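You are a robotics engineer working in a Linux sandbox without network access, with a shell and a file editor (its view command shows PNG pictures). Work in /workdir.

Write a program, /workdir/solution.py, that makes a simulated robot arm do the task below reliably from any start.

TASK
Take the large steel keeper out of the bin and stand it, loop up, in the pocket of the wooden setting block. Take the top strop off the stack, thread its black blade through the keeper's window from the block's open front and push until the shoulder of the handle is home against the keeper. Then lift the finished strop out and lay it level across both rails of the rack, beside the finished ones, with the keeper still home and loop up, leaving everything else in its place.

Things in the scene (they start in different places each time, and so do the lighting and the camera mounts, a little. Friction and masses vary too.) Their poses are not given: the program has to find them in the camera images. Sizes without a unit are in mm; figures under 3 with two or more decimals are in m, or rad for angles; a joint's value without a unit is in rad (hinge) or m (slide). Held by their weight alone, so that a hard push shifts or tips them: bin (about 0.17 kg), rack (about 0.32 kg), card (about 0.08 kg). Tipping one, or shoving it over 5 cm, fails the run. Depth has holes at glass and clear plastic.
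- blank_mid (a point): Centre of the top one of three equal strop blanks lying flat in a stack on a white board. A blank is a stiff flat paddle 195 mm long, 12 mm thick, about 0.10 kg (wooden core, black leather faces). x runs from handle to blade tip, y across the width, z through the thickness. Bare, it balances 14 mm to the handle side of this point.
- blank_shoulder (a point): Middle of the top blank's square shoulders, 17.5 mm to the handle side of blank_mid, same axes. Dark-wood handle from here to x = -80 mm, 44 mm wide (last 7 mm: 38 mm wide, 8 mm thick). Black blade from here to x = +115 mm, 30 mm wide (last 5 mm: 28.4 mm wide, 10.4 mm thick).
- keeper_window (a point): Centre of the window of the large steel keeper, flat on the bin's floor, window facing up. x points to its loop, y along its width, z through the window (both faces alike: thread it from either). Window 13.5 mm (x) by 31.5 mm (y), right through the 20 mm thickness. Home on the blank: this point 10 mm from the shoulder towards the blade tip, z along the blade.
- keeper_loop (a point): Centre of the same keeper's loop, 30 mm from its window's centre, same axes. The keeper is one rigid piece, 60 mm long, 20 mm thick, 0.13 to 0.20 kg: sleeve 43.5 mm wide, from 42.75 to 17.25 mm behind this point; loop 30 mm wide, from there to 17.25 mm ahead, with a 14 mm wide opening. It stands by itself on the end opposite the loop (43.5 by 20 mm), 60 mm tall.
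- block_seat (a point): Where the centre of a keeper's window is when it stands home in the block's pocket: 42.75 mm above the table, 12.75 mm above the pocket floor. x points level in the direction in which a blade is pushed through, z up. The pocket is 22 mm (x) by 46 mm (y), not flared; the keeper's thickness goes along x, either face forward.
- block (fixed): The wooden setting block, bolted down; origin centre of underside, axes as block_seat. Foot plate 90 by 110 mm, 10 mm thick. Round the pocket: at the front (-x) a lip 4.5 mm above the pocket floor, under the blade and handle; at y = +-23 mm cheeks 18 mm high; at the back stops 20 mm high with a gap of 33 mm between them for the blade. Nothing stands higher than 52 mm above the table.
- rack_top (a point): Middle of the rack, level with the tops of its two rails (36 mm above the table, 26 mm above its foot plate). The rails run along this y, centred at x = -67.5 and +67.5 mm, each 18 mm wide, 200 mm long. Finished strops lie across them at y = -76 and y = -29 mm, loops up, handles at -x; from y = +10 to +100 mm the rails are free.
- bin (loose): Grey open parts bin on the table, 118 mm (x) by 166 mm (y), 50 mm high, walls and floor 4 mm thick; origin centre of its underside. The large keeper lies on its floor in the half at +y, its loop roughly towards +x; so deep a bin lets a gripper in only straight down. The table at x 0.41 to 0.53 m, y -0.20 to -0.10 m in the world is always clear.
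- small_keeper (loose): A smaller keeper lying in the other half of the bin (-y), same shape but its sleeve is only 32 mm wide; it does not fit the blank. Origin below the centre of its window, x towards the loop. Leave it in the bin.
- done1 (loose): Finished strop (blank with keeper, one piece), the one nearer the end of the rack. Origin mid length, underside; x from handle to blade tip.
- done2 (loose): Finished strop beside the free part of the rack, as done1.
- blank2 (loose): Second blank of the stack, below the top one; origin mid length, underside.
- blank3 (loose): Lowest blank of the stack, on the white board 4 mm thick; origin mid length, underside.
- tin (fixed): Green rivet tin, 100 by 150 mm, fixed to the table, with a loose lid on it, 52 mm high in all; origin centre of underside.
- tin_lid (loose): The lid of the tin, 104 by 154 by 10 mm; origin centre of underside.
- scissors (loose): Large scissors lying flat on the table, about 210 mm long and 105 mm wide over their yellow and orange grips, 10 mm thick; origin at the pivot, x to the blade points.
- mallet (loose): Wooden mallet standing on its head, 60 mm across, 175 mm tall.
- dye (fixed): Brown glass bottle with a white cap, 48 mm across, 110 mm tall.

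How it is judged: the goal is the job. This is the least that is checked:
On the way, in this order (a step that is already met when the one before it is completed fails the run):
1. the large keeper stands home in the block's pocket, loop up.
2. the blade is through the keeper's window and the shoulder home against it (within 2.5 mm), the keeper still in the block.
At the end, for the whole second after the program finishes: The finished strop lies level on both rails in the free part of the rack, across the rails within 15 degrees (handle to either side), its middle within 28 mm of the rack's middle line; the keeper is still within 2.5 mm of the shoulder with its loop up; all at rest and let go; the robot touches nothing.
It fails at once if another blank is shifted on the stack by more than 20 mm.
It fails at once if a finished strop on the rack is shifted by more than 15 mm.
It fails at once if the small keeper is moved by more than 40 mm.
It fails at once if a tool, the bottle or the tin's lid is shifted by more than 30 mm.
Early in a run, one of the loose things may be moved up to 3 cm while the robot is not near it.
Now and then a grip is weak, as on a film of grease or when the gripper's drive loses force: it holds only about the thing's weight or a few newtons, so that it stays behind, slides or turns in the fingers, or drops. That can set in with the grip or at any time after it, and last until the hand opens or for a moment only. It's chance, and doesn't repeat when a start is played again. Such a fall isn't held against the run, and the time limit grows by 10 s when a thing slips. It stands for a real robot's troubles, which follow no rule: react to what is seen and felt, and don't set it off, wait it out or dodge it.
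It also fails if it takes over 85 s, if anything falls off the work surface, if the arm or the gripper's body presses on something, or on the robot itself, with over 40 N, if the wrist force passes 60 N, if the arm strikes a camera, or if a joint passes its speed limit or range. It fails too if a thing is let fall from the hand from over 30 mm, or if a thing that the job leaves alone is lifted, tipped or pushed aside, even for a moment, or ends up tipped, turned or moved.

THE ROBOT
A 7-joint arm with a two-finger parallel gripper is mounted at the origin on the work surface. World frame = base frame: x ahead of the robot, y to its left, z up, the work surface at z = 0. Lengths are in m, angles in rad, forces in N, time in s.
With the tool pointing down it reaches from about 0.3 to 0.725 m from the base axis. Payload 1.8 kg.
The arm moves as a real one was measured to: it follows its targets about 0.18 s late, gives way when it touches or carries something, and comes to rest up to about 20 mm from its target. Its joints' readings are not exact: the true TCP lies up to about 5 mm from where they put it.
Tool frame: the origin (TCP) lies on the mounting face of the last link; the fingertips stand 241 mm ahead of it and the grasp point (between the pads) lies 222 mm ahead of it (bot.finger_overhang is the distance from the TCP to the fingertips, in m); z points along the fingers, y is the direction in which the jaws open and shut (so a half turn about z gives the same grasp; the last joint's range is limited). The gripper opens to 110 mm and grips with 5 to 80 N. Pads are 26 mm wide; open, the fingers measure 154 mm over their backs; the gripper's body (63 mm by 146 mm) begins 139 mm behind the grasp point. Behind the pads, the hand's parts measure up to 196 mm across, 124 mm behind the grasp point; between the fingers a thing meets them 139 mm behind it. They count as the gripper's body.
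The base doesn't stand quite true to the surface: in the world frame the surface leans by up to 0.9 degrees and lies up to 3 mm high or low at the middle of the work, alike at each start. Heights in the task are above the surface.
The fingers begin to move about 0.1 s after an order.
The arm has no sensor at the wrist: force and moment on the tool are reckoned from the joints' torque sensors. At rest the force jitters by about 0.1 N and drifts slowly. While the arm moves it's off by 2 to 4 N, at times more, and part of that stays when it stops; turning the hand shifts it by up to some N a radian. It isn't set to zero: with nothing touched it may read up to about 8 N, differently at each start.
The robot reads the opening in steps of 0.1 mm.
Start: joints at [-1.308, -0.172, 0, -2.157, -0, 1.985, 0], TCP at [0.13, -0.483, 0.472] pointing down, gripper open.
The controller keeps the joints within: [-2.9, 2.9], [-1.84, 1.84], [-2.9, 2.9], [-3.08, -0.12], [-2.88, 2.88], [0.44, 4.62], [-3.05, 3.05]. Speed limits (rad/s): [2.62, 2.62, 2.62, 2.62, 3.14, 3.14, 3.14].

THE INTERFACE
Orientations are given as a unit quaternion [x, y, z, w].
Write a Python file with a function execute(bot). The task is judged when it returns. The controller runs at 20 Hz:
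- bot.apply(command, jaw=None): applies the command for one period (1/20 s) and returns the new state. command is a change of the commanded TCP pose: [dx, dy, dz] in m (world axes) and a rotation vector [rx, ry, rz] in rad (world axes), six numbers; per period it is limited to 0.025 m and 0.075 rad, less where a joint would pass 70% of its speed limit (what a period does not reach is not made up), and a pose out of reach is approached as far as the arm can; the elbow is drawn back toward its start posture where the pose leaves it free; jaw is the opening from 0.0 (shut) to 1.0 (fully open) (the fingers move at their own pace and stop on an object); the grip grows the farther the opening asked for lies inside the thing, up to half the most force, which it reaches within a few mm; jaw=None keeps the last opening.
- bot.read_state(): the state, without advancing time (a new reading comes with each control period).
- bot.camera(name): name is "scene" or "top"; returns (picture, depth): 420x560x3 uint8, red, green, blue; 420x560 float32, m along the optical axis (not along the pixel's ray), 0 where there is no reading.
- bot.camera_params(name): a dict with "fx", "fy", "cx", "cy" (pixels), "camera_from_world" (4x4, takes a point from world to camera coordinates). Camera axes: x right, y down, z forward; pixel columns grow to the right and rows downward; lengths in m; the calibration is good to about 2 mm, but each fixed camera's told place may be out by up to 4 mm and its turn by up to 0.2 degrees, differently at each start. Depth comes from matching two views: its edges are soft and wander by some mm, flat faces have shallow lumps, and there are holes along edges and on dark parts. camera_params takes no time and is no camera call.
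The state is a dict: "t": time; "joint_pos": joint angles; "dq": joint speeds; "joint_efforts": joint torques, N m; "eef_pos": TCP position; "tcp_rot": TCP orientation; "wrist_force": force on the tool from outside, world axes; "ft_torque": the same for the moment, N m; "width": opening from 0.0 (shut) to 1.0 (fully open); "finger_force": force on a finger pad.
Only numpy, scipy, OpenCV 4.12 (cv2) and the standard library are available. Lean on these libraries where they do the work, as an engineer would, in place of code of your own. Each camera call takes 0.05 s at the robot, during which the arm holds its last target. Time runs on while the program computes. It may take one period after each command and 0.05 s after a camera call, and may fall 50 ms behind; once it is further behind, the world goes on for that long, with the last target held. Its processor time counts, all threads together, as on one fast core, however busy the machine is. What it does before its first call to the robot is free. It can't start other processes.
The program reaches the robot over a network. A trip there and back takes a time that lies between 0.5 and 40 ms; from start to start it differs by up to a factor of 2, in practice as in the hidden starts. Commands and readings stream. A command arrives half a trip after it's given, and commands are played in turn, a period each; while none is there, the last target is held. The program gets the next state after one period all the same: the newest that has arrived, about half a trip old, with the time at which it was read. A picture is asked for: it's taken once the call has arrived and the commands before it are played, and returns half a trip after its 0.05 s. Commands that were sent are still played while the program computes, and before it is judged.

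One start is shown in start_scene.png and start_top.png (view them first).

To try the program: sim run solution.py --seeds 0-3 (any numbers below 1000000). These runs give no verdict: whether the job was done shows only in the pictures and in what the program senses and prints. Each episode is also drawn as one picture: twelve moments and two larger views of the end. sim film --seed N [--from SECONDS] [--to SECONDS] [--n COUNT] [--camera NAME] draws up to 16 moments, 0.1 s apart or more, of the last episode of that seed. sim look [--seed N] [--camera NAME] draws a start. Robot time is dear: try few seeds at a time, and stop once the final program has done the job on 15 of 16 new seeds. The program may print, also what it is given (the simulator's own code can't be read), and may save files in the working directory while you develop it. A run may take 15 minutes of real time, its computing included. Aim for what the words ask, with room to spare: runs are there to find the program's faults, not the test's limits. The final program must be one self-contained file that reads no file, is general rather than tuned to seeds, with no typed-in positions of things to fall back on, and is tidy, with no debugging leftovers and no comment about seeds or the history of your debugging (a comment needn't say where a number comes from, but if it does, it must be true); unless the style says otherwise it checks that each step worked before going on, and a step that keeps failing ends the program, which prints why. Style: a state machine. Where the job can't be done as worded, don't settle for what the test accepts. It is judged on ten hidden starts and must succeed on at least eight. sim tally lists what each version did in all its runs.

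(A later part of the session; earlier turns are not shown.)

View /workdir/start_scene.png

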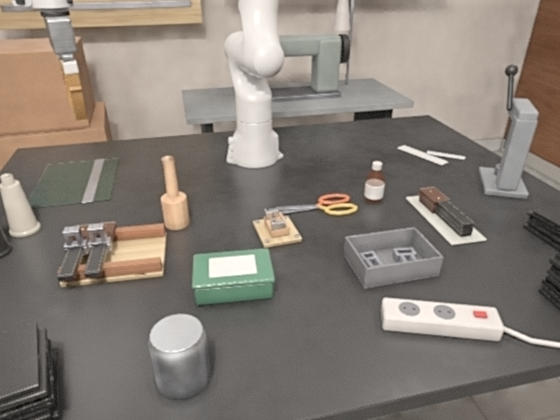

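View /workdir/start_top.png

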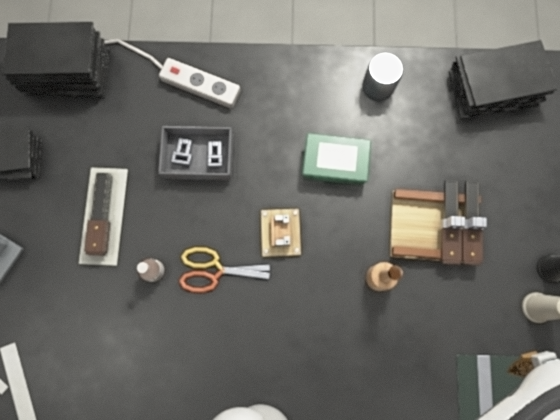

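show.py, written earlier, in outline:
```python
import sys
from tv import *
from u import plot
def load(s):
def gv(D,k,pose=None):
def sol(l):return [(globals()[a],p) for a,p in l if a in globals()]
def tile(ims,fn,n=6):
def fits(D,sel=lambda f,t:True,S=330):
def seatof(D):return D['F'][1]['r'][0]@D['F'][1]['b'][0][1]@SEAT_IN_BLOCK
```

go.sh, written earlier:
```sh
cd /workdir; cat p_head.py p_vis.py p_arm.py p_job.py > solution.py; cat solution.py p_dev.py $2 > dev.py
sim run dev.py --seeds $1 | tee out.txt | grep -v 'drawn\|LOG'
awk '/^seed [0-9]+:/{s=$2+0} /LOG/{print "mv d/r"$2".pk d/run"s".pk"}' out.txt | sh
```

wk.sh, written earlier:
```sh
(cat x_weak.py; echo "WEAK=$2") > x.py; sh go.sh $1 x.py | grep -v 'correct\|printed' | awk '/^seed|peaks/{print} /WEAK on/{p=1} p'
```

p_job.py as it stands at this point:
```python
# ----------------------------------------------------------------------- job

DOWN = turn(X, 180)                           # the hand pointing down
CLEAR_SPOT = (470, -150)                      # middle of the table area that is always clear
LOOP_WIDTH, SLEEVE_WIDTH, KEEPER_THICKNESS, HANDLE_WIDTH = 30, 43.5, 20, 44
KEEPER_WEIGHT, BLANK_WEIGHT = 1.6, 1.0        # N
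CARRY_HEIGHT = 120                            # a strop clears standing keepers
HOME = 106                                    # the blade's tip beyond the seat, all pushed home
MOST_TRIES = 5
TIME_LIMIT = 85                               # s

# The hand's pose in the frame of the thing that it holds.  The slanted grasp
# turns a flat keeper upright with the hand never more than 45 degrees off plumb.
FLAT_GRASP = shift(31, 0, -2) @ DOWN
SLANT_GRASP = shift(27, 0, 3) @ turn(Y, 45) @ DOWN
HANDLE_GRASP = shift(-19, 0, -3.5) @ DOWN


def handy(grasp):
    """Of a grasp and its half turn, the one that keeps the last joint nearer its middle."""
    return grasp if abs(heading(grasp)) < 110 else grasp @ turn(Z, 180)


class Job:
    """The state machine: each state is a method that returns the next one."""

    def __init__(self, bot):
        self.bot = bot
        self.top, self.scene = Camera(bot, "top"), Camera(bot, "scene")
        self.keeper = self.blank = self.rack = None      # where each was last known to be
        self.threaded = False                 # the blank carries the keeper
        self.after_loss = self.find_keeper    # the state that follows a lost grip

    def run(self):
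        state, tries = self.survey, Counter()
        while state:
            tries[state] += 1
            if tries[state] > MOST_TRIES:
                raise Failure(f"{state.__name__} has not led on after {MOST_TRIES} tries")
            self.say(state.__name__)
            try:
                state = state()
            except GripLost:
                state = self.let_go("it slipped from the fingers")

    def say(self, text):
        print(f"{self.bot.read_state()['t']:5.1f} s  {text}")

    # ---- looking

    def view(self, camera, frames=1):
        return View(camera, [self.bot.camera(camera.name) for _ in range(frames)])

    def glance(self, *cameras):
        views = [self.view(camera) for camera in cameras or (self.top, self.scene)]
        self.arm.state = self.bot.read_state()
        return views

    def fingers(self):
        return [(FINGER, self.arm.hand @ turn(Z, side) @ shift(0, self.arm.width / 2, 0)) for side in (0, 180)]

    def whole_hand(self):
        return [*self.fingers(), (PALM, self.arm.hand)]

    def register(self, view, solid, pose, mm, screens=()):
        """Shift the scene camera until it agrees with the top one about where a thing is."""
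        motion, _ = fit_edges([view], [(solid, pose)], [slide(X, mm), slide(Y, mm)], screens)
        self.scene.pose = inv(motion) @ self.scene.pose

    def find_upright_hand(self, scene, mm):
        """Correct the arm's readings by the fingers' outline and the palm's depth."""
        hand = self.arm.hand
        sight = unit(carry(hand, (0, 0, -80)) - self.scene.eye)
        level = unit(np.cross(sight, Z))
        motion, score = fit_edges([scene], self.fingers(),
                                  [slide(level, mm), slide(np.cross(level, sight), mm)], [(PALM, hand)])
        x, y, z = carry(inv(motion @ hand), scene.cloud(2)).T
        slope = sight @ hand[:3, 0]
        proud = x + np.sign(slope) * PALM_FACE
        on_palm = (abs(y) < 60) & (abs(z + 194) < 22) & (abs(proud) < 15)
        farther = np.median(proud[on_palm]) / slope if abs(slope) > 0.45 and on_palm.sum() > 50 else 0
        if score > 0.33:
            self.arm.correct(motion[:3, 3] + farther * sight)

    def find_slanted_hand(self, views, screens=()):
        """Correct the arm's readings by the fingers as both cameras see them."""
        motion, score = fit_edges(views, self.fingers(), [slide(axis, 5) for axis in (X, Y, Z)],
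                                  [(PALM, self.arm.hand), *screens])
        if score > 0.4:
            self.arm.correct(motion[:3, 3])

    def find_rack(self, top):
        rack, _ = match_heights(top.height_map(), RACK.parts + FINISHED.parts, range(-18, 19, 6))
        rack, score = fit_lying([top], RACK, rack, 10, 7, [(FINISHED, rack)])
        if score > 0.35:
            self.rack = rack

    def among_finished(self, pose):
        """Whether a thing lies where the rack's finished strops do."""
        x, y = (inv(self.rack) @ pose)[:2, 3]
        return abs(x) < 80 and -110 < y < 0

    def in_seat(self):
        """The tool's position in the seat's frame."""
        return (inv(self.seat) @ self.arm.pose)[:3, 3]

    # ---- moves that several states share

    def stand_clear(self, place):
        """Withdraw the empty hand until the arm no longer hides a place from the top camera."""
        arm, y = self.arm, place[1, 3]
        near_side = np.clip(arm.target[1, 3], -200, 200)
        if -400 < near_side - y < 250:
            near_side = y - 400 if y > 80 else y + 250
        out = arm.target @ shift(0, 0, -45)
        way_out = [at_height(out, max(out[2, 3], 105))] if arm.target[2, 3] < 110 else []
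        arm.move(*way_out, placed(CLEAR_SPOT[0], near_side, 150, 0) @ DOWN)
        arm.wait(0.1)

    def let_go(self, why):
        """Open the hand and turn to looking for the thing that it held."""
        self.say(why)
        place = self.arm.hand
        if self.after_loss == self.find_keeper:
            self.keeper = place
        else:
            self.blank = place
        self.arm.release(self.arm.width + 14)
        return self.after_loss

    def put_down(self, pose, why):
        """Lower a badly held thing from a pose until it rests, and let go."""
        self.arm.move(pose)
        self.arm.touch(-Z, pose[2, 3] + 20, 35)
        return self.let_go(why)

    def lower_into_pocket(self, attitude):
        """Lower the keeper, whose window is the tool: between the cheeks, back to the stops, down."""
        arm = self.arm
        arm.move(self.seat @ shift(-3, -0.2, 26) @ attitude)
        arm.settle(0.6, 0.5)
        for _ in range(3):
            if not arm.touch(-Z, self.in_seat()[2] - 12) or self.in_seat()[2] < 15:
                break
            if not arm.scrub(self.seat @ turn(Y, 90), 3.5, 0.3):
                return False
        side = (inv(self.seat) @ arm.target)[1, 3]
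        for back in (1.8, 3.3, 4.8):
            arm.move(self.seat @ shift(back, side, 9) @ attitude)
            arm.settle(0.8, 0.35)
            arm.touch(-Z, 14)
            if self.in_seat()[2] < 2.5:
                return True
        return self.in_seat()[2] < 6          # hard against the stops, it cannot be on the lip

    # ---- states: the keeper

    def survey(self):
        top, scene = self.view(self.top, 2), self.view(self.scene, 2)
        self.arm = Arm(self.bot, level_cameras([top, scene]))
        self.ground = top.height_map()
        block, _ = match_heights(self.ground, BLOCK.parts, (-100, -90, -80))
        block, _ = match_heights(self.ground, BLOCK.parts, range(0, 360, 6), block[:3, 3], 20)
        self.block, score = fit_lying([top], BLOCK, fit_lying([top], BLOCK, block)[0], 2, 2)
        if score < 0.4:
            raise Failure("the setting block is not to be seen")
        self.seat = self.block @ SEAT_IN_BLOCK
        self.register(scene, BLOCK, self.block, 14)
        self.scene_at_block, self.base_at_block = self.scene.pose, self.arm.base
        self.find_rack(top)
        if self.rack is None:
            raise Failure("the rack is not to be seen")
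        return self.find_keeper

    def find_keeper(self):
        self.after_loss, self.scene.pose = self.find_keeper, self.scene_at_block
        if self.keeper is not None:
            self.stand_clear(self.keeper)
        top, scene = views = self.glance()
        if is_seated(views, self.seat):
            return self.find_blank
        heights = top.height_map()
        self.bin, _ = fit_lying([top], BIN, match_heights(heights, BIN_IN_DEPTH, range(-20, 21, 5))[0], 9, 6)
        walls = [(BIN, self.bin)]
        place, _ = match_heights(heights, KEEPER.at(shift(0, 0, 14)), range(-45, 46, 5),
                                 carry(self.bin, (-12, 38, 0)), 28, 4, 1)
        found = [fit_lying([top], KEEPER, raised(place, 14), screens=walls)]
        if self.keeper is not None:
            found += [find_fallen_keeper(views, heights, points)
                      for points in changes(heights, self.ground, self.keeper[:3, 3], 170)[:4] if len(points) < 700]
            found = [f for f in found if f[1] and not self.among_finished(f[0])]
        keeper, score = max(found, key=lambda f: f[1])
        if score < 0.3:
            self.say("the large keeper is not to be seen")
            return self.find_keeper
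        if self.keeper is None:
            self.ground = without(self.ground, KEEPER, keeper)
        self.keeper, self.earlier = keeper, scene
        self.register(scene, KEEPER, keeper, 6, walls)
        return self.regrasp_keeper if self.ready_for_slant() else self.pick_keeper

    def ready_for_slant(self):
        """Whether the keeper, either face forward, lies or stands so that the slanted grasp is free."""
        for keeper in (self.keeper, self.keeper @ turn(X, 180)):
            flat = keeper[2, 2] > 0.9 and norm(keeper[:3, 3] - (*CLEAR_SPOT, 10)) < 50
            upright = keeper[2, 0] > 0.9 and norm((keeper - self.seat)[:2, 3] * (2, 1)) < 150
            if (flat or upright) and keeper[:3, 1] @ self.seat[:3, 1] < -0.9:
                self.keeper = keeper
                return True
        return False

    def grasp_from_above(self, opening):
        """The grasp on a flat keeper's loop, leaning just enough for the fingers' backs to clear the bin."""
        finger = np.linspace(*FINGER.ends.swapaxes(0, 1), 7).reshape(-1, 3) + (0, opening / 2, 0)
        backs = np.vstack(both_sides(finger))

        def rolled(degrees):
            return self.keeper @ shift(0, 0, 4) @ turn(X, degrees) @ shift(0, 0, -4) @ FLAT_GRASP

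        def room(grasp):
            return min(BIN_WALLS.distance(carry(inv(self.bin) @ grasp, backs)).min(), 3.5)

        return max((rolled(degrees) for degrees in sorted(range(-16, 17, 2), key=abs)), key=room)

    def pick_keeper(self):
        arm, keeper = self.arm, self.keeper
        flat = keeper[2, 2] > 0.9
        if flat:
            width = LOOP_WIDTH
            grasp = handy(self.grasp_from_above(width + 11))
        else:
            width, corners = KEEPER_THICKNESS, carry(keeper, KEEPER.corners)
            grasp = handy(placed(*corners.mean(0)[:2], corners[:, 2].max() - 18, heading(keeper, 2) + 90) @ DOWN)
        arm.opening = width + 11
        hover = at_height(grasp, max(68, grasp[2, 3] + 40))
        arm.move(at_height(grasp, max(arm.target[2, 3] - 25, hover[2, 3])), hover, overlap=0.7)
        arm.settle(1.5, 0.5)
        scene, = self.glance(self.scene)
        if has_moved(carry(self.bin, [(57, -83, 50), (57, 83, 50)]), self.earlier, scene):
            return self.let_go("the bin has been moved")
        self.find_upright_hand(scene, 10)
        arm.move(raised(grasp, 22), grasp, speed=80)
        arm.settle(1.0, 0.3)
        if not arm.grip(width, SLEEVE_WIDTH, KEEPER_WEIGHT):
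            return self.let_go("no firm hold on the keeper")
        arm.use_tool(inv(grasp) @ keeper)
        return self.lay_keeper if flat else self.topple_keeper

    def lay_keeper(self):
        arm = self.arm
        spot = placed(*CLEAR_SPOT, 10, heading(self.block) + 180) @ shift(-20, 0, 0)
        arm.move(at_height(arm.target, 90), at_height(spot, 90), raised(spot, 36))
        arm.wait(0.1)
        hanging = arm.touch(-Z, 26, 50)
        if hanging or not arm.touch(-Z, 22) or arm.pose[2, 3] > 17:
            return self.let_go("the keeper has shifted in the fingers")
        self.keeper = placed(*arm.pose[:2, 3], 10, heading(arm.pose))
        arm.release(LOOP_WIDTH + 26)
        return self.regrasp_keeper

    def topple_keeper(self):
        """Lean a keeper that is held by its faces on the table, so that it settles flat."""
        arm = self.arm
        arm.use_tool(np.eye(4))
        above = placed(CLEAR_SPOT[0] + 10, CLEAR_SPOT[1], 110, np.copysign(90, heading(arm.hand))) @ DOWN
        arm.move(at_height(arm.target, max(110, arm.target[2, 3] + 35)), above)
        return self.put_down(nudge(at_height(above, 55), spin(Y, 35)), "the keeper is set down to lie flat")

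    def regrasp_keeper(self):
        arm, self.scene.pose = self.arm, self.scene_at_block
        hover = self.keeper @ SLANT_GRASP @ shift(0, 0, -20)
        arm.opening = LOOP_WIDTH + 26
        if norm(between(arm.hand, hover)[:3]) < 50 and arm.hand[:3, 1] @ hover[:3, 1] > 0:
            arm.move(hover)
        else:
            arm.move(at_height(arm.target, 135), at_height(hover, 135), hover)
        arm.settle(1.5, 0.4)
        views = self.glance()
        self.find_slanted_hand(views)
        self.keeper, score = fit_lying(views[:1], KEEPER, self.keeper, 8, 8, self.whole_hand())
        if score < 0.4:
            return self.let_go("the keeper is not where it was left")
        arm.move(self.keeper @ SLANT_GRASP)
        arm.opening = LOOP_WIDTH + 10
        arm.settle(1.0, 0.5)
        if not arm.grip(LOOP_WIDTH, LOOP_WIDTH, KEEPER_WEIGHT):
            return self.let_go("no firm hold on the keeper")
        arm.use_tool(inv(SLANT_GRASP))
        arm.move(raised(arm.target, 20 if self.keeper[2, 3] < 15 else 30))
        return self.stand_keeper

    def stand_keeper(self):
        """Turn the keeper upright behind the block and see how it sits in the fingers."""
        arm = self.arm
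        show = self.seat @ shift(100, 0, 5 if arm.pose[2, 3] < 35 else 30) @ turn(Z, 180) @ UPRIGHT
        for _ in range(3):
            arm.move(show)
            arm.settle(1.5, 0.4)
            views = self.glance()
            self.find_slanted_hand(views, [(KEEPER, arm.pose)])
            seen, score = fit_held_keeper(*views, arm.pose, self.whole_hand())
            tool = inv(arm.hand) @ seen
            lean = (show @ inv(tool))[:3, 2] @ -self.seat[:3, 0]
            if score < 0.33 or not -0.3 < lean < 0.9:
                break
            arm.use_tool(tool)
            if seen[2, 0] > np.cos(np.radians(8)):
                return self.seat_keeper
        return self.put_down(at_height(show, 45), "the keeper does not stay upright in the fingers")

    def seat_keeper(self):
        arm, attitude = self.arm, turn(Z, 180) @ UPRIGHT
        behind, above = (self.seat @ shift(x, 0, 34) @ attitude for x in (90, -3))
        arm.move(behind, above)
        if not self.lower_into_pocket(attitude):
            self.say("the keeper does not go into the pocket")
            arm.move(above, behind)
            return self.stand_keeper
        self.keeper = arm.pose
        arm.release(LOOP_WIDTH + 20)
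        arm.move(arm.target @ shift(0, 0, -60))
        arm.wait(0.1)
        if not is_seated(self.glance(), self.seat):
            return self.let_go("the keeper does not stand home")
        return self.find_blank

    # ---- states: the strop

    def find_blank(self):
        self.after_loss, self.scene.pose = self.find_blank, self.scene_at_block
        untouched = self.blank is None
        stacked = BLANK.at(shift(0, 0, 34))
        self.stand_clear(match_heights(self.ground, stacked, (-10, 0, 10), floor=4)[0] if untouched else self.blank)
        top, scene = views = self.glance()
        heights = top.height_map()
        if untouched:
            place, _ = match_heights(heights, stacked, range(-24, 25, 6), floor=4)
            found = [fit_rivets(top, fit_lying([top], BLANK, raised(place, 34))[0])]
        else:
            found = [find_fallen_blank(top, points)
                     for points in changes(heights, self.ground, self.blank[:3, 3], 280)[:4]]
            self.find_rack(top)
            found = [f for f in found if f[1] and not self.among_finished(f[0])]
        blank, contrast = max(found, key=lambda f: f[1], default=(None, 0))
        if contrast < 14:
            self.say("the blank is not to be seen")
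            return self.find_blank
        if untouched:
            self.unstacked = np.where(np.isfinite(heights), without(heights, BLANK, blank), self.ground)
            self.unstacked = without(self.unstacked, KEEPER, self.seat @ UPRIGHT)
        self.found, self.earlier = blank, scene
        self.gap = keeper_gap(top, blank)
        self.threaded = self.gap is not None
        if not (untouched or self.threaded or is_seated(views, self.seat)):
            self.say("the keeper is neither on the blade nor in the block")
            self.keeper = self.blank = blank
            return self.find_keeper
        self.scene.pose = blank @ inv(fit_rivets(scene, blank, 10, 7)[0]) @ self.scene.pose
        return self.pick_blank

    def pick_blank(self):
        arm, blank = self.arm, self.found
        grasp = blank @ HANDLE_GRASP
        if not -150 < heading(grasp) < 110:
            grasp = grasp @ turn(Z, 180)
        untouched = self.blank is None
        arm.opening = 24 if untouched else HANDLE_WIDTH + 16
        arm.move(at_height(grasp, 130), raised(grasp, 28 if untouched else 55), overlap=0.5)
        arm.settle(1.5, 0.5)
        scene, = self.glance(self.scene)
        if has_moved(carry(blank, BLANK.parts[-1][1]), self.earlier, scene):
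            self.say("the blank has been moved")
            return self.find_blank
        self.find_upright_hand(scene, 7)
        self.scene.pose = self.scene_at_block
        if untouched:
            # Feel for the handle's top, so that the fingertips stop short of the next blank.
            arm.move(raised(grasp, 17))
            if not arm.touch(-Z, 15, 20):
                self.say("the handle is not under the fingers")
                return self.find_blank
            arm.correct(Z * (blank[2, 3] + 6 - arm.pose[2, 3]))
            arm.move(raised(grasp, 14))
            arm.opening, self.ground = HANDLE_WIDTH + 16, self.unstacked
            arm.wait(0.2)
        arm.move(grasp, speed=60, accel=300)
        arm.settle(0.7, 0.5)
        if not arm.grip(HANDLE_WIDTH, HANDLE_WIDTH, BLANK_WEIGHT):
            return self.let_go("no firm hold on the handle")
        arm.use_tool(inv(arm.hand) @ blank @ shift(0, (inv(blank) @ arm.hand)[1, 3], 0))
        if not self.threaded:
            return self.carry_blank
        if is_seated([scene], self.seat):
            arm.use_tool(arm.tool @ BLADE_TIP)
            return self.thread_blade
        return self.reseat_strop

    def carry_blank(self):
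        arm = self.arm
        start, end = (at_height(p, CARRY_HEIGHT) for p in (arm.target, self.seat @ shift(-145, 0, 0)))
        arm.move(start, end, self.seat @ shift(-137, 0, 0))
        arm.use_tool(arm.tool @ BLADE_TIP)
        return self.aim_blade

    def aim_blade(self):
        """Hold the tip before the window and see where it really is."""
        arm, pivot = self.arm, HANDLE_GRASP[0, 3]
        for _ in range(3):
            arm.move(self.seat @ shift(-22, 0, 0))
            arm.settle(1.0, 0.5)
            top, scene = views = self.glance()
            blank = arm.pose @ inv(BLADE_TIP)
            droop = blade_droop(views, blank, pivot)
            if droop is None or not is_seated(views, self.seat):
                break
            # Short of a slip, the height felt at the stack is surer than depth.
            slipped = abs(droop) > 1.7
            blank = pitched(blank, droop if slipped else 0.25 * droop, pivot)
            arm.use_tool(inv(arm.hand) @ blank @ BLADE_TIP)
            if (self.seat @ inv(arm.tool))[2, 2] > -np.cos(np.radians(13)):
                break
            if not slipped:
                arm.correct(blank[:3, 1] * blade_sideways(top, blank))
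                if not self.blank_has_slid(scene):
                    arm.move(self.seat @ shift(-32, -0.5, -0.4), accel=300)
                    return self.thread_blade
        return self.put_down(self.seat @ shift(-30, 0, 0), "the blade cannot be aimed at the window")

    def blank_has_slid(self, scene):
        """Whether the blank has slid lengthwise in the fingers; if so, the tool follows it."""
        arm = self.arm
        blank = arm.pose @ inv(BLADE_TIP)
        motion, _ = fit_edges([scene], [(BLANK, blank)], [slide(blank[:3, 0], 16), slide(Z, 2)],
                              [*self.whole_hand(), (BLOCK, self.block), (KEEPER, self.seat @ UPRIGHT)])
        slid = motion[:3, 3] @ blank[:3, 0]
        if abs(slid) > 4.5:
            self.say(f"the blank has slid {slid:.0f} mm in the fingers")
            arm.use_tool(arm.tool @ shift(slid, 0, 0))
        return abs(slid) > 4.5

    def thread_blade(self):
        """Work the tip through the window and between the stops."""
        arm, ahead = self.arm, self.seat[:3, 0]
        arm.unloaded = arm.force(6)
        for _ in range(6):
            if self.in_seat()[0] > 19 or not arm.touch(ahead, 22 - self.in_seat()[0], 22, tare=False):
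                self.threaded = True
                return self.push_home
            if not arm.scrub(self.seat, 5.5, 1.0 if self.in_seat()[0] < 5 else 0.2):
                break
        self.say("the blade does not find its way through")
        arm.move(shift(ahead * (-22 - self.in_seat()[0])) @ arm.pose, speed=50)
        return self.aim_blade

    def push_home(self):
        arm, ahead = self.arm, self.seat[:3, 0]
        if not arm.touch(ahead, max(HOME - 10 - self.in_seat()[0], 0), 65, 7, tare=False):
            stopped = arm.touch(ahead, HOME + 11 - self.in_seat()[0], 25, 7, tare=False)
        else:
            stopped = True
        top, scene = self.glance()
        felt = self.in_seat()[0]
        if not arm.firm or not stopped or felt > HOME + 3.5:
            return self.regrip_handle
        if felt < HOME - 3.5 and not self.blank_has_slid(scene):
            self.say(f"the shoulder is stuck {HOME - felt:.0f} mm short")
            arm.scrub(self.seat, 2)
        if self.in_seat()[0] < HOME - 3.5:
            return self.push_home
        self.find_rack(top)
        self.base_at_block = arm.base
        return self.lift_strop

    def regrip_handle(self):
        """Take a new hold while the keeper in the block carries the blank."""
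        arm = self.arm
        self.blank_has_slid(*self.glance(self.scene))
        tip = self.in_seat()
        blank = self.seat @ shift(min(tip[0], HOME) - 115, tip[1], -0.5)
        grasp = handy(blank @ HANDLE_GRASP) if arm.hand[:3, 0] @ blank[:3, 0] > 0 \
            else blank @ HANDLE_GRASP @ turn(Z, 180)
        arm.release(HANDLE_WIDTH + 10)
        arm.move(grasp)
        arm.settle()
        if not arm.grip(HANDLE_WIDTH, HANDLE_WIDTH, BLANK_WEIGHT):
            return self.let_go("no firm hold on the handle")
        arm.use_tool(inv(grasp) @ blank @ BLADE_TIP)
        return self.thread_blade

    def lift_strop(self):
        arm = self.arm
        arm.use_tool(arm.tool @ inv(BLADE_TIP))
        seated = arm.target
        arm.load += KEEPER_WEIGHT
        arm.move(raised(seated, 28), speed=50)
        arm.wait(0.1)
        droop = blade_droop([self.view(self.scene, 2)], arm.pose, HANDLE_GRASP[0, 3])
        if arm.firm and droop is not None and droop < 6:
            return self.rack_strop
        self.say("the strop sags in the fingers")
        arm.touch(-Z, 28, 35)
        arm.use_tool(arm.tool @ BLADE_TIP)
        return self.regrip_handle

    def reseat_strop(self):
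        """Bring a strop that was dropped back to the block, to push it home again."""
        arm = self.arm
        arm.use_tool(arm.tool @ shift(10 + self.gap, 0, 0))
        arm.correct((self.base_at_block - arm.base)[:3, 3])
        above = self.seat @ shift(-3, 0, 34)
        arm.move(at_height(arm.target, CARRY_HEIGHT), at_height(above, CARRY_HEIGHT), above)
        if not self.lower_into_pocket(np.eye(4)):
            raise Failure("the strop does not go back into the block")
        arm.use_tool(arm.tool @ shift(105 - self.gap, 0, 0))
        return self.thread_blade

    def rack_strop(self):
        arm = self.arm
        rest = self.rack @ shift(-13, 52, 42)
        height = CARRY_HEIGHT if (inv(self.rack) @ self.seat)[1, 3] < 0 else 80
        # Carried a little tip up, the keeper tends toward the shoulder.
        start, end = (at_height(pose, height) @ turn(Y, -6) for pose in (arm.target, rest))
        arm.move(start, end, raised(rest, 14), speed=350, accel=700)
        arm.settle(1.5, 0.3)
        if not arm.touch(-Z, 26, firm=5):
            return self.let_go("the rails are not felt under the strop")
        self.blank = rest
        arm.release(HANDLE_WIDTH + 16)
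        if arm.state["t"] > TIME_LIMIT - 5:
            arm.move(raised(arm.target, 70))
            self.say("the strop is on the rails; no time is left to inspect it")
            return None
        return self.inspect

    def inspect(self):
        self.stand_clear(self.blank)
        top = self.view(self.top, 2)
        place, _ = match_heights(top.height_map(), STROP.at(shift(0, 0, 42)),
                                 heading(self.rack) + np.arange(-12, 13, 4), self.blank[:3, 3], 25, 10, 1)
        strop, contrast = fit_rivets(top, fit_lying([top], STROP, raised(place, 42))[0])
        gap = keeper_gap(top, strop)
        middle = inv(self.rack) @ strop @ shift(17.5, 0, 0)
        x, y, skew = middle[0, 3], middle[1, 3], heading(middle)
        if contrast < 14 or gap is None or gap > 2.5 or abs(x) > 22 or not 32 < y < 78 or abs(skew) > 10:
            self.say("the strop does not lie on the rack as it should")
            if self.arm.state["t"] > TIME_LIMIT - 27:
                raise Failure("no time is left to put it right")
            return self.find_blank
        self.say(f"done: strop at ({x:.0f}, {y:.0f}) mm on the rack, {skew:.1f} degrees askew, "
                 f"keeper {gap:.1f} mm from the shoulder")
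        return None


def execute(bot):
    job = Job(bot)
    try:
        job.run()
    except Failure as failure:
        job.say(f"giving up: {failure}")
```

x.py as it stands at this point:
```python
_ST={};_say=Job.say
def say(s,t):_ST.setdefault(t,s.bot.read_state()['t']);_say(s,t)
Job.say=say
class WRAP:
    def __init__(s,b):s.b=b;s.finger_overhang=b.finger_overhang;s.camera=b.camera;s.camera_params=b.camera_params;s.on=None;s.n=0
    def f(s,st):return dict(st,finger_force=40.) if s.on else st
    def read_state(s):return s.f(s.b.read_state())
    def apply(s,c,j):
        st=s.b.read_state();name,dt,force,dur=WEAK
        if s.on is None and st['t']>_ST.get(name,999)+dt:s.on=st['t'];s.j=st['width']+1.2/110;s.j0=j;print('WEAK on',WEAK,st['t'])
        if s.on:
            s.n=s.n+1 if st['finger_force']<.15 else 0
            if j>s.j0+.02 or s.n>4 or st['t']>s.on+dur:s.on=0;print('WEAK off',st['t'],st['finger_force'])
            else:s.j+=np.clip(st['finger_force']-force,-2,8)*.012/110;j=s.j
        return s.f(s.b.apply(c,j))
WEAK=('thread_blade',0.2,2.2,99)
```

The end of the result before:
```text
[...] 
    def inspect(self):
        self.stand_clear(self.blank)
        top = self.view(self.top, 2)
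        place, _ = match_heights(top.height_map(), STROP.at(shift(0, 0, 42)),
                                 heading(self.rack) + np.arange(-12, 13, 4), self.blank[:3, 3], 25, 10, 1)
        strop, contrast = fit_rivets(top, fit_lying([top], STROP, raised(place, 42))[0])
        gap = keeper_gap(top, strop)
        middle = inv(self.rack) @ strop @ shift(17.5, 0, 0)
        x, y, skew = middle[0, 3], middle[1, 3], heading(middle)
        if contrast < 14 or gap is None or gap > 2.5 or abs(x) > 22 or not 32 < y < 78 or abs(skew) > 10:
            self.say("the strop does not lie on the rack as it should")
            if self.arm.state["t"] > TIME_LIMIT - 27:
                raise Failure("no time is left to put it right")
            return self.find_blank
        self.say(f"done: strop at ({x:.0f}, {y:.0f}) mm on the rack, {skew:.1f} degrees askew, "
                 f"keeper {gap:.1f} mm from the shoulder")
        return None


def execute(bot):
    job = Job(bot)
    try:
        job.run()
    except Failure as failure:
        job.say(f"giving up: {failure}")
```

```bash
cd /workdir; cp p_job.py p_job.bak; python3 - <<'E'
s=open('p_job.py').read()
a=s.index('    def blank_has_slid');b=s.index('    def reseat_strop')
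s=s[:a]+'''    def blank_has_slid(self, scene):
        """Whether the blank has slid lengthwise in the fingers; if so, the tool follows it."""
        arm = self.arm
        blank = arm.pose @ inv(BLADE_TIP)
        screens = [*self.whole_hand(), (BLOCK, self.block), (KEEPER, self.seat @ UPRIGHT)]
        motion, _ = fit_edges([scene], [(BLANK, blank)], [slide(blank[:3, 0], 16), slide(Z, 2)], screens)
        slid = motion[:3, 3] @ blank[:3, 0]
        if abs(slid) > 4.5:
            self.say(f"the blank has slid {slid:.0f} mm in the fingers")
            arm.use_tool(arm.tool @ shift(slid, 0, 0))
        return abs(slid) > 4.5

    def thread_blade(self):
        """Work the tip through the window and between the stops."""
        arm, ahead = self.arm, self.seat[:3, 0]
        arm.unloaded = arm.force(6)
        for _ in range(6):
            if self.in_seat()[0] > 19 or not arm.touch(ahead, 22 - self.in_seat()[0], 22, tare=False):
                return self.push_home
            if not arm.scrub(self.seat, 5.5, 1.0 if self.in_seat()[0] < 5 else 0.2):
                break
            if norm(self.in_seat()[1:]) > 6:  # too far off for the window: the blank gives in the fingers
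                break
        self.say("the blade does not find its way through")
        arm.move(shift(ahead * (-22 - self.in_seat()[0])) @ arm.pose, speed=50)
        return self.aim_blade

    def push_home(self):
        arm, ahead = self.arm, self.seat[:3, 0]
        for may_scrub in (True, True, False):
            stopped = (arm.touch(ahead, max(HOME - 10 - self.in_seat()[0], 0), 65, 7, tare=False)
                       or arm.touch(ahead, HOME + 8 - self.in_seat()[0], 25, 7, tare=False))
            short = HOME - self.in_seat()[0]
            if not arm.firm or not stopped or short < -3.5:
                return self.let_go("the handle slides in the fingers")
            if short < 3.5:
                self.base_at_block = arm.base
                return self.lift_strop
            if not (may_scrub and arm.scrub(self.seat, 2, 0.2)):
                break
        return self.let_go(f"the shoulder seems stuck {short:.0f} mm short")

    def lift_strop(self):
        """Try the grip with the strop's weight while the keeper is still between the cheeks."""
        arm = self.arm
        arm.use_tool(arm.tool @ inv(BLADE_TIP))
        self.find_rack(*self.glance(self.top))
        seated = arm.target
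        arm.load += KEEPER_WEIGHT
        arm.move(raised(seated, 9), speed=50)
        arm.settle(1.5, 0.6)
        droop = blade_droop(self.glance(self.scene, self.scene), arm.pose, HANDLE_GRASP[0, 3])
        if arm.firm and droop is not None and droop < 3:
            arm.move(raised(seated, 24), speed=80)
            return self.rack_strop
        arm.move(seated, speed=30)
        arm.settle()
        return self.let_go("the strop sags in the fingers")

'''+s[b:]
s=s.replace('''        self.threaded = False                 # the blank carries the keeper
''','''        self.gap = None                       # from the shoulder to the keeper, if that is on the blade
''').replace('''        self.threaded = self.gap is not None
        if not (untouched or self.threaded or is_seated(views, self.seat)):''','''        if not untouched and self.gap is None and not is_seated(views, self.seat):''').replace("if not self.threaded:","if self.gap is None:")
open('p_job.py','w').write(s)
E
grep -n threaded p_job.py; sh wk.sh 22 "('lift_strop',0,2.5,99)";  sh wk.sh 24 "('thread_blade',0.2,2.2,99)"
```

```text
seed 22: ran (84.49 s, 1.45 s of it while the program computed)
  peaks (forces smoothed over 0.04 s; joint_speed as a share of its limit): {'wrist_N': 8.95, 'joint_speed': 0.54}
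seed 24: stopped at 95.01 s: out of time (95.01 s, 1.38 s of it while the program computed)
  peaks (forces smoothed over 0.04 s; joint_speed as a share of its limit): {'wrist_N': 7.04, 'joint_speed': 0.53}
    WEAK on ('thread_blade', 0.2, 2.2, 99) 38.8083
              .40.0 touch True [-4.83 -0.38 -0.83]
              .43.9 scrub True [-4.    1.76  1.28]
              .44.1 touch True [-3.59  0.74  2.79]
              .46.2 scrub True [-2.78  0.11  4.7 ]
              .46.4 touch True [-2.12  0.93  5.93]
              .48.6 scrub True [-1.21 -2.58  8.61]
     48.6 s  the blade does not find its way through
     49.2 s  aim_blade
              .50.3 blade_droop 6.372925583826052
              .51.4 blade_droop 0.5481201823421089
     51.9 s  thread_blade
              .53.5 touch True [-1.56  0.11 -0.48]
              .54.8 scrub True [-0.76 -2.98  0.99]
              .55.2 touch True [-0.45 -2.03  0.97]
              .56.5 scrub True [ 0.72 -4.98  1.07]
              .57.8 touch False [21.23 -4.6   0.99]
     57.8 s  push_home
              .59.3 touch False [97.39 -3.8   2.04]
              .60.3 touch False [110.02  -2.6    1.86]
     60.3 s  the handle slides in the fingers
    WEAK off 60.2917 2.018429897725582
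     60.6 s  find_blank
              .63.7 find_fallen_blank 37.52661759745342 (array([458.89,   0.4 ,  41.87]), array([ 0.05, -1.  , -0.01]))
              .63.8 keeper_gap 0.5972375330136082
     63.8 s  pick_blank
              .69.2 grip True 39.8
     69.2 s  thread_blade
     69.2 s  push_home
              .69.5 touch False [104.81   3.32  -1.53]
              .70.2 touch False [105.46   3.95  -1.35]
     70.2 s  the handle slides in the fingers
     70.5 s  find_blank
              .73.6 find_fallen_blank 36.553366152816125 (array([459.8 ,  -0.2 ,  42.13]), array([ 0., -1., -0.]))
              .73.6 find_fallen_blank 0 None
              .73.7 keeper_gap 0.16314037409691196
     73.7 s  pick_blank
              .79.0 grip True 39.8
     79.0 s  thread_blade
     79.0 s  push_home
              .79.3 touch False [105.52  -1.33  -0.87]
              .80.0 touch False [106.31  -0.36  -0.97]
     80.0 s  the handle slides in the fingers
     80.3 s  find_blank
              .83.5 find_fallen_blank 37.26959320281958 (array([461.3 ,  -1.26,  42.46]), array([-0.  , -1.  , -0.01]))
              .83.5 keeper_gap -1.0105759689651101
     83.5 s  pick_blank
              .88.8 grip True 39.8
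     88.8 s  thread_blade
     88.8 s  push_home
              .89.1 touch False [106.58  -1.65  -1.44]
              .89.7 touch False [107.33  -1.12  -1.35]
     89.7 s  the handle slides in the fingers
     90.0 s  find_blank
              .93.1 find_fallen_blank 36.26255247435711 (array([462.27,  -0.68,  42.76]), array([-0.01, -1.  , -0.  ]))
              .93.1 find_fallen_blank 0 None
              .93.2 keeper_gap -0.41558491901372996
     93.2 s  pick_blank
1 run
mv: cannot stat 'd/r27637.pk': No such file or directory
```

```bash
cd /workdir; sed -i 's/HOME + 8 - self/HOME + 14 - self/' p_job.py; python3 - <<'E'
from show import *
d=load(22)
E
ls -t pics | head -3; sim tally | tail -8; (cat x_weak.py; echo "WEAK=('lift_strop',0,2.5,99)") > x.py; sh go.sh 22 x.py | grep -v correct
```

```text
film_46_24.png
film_45_22.png
film_44_24.png
version 14, dev.py: 1 runs, on seeds 21; peak wrist force 6 N, highest fall 0 mm, largest shift of a thing to be left alone 0 mm
version 15, dev.py: 1 runs, on seeds 21; peak wrist force 7 N, highest fall 0 mm, largest shift of a thing to be left alone 0 mm
version 16, dev.py: 1 runs, on seeds 22; peak wrist force 9 N, highest fall 0 mm, largest shift of a thing to be left alone 0 mm
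version 17, dev.py: 1 runs, on seeds 23; peak wrist force 8 N, highest fall 15 mm, largest shift of a thing to be left alone 0 mm
version 18, dev.py: 1 runs, on seeds 24; peak wrist force 10 N, highest fall 1 mm, largest shift of a thing to be left alone 0 mm
version 19, dev.py: 1 runs, on seeds 22; peak wrist force 9 N, highest fall 0 mm, largest shift of a thing to be left alone 0 mm
version 20, dev.py: 1 runs, on seeds 24; peak wrist force 7 N, highest fall 0 mm, largest shift of a thing to be left alone 0 mm
The program as it stands hasn't run.
seed 22: ran (65.52 s, 1.09 s of it while the program computed)
  peaks (forces smoothed over 0.04 s; joint_speed as a share of its limit): {'wrist_N': 10.25, 'joint_speed': 0.54}
  printed:
      0.0 s  survey
      0.5 s  find_keeper
      0.8 s  pick_keeper
              .6.0 grip True 29.4
      6.0 s  lay_keeper
              .10.0 touch False [144.37   0.21 -22.62]
              .10.6 touch True [145.13   0.63 -33.29]
     11.0 s  regrasp_keeper
              .14.5 grip True 27.4
     15.0 s  stand_keeper
              .17.9 fit_held_keeper [ 0.04 -0.79 -4.49  0.    0.    0.  ] 0.4447329342365265
     17.9 s  seat_keeper
              .21.0 touch False [-2.75  0.14 11.55]
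              .22.7 touch False [ 1.39  0.23 -3.01]
     24.0 s  find_blank
              .26.7 keeper_gap None
     26.7 s  pick_blank
              .30.5 touch True [-423.69    6.39   -0.79]
              .32.9 grip True 41.2
     32.9 s  carry_blank
     36.1 s  aim_blade
              .36.8 blade_droop -0.09430510262063213
     37.3 s  thread_blade
              .38.8 touch True [-2.88 -0.14 -0.24]
              .39.1 scrub True [-0.7  -3.04 -0.94]
              .40.2 touch True [17.2 -3.  -0.4]
              .41.0 scrub True [18.07 -1.71 -2.35]
              .41.5 touch False [21.17 -0.99 -1.77]
     41.5 s  push_home
              .43.0 touch False [95.81 -0.45 -1.37]
              .43.7 touch True [107.49  -0.38  -1.22]
     43.7 s  lift_strop
    WEAK on ('lift_strop', 0, 2.5, 99) 43.8417
              .45.0 blade_droop 7.4884818511113895
     46.4 s  the strop sags in the fingers
    WEAK off 46.3833 2.6340343058109283
     46.7 s  find_blank
              .49.8 find_fallen_blank 45.49280576481078 (array([463.66, -16.44,  42.18]), array([ 0.04, -1.  , -0.01]))
              .49.9 keeper_gap -0.3277841950101106
     49.9 s  pick_blank
              .55.1 grip True 41.3
     55.1 s  thread_blade
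     55.1 s  push_home
              .55.4 touch False [106.25  -0.29  -1.9 ]
              .55.8 touch True [107.     0.49  -1.96]
     55.8 s  lift_strop
              .57.1 blade_droop -1.1729047315779773
     57.5 s  rack_strop
              .61.6 touch True [311.18   7.3    1.45]
     61.9 s  inspect
              .64.1 keeper_gap -0.1442296875508191
     64.1 s  done: strop at (7, 52) mm on the rack, -0.2 degrees askew, keeper -0.1 mm from the shoulder
1 run
```

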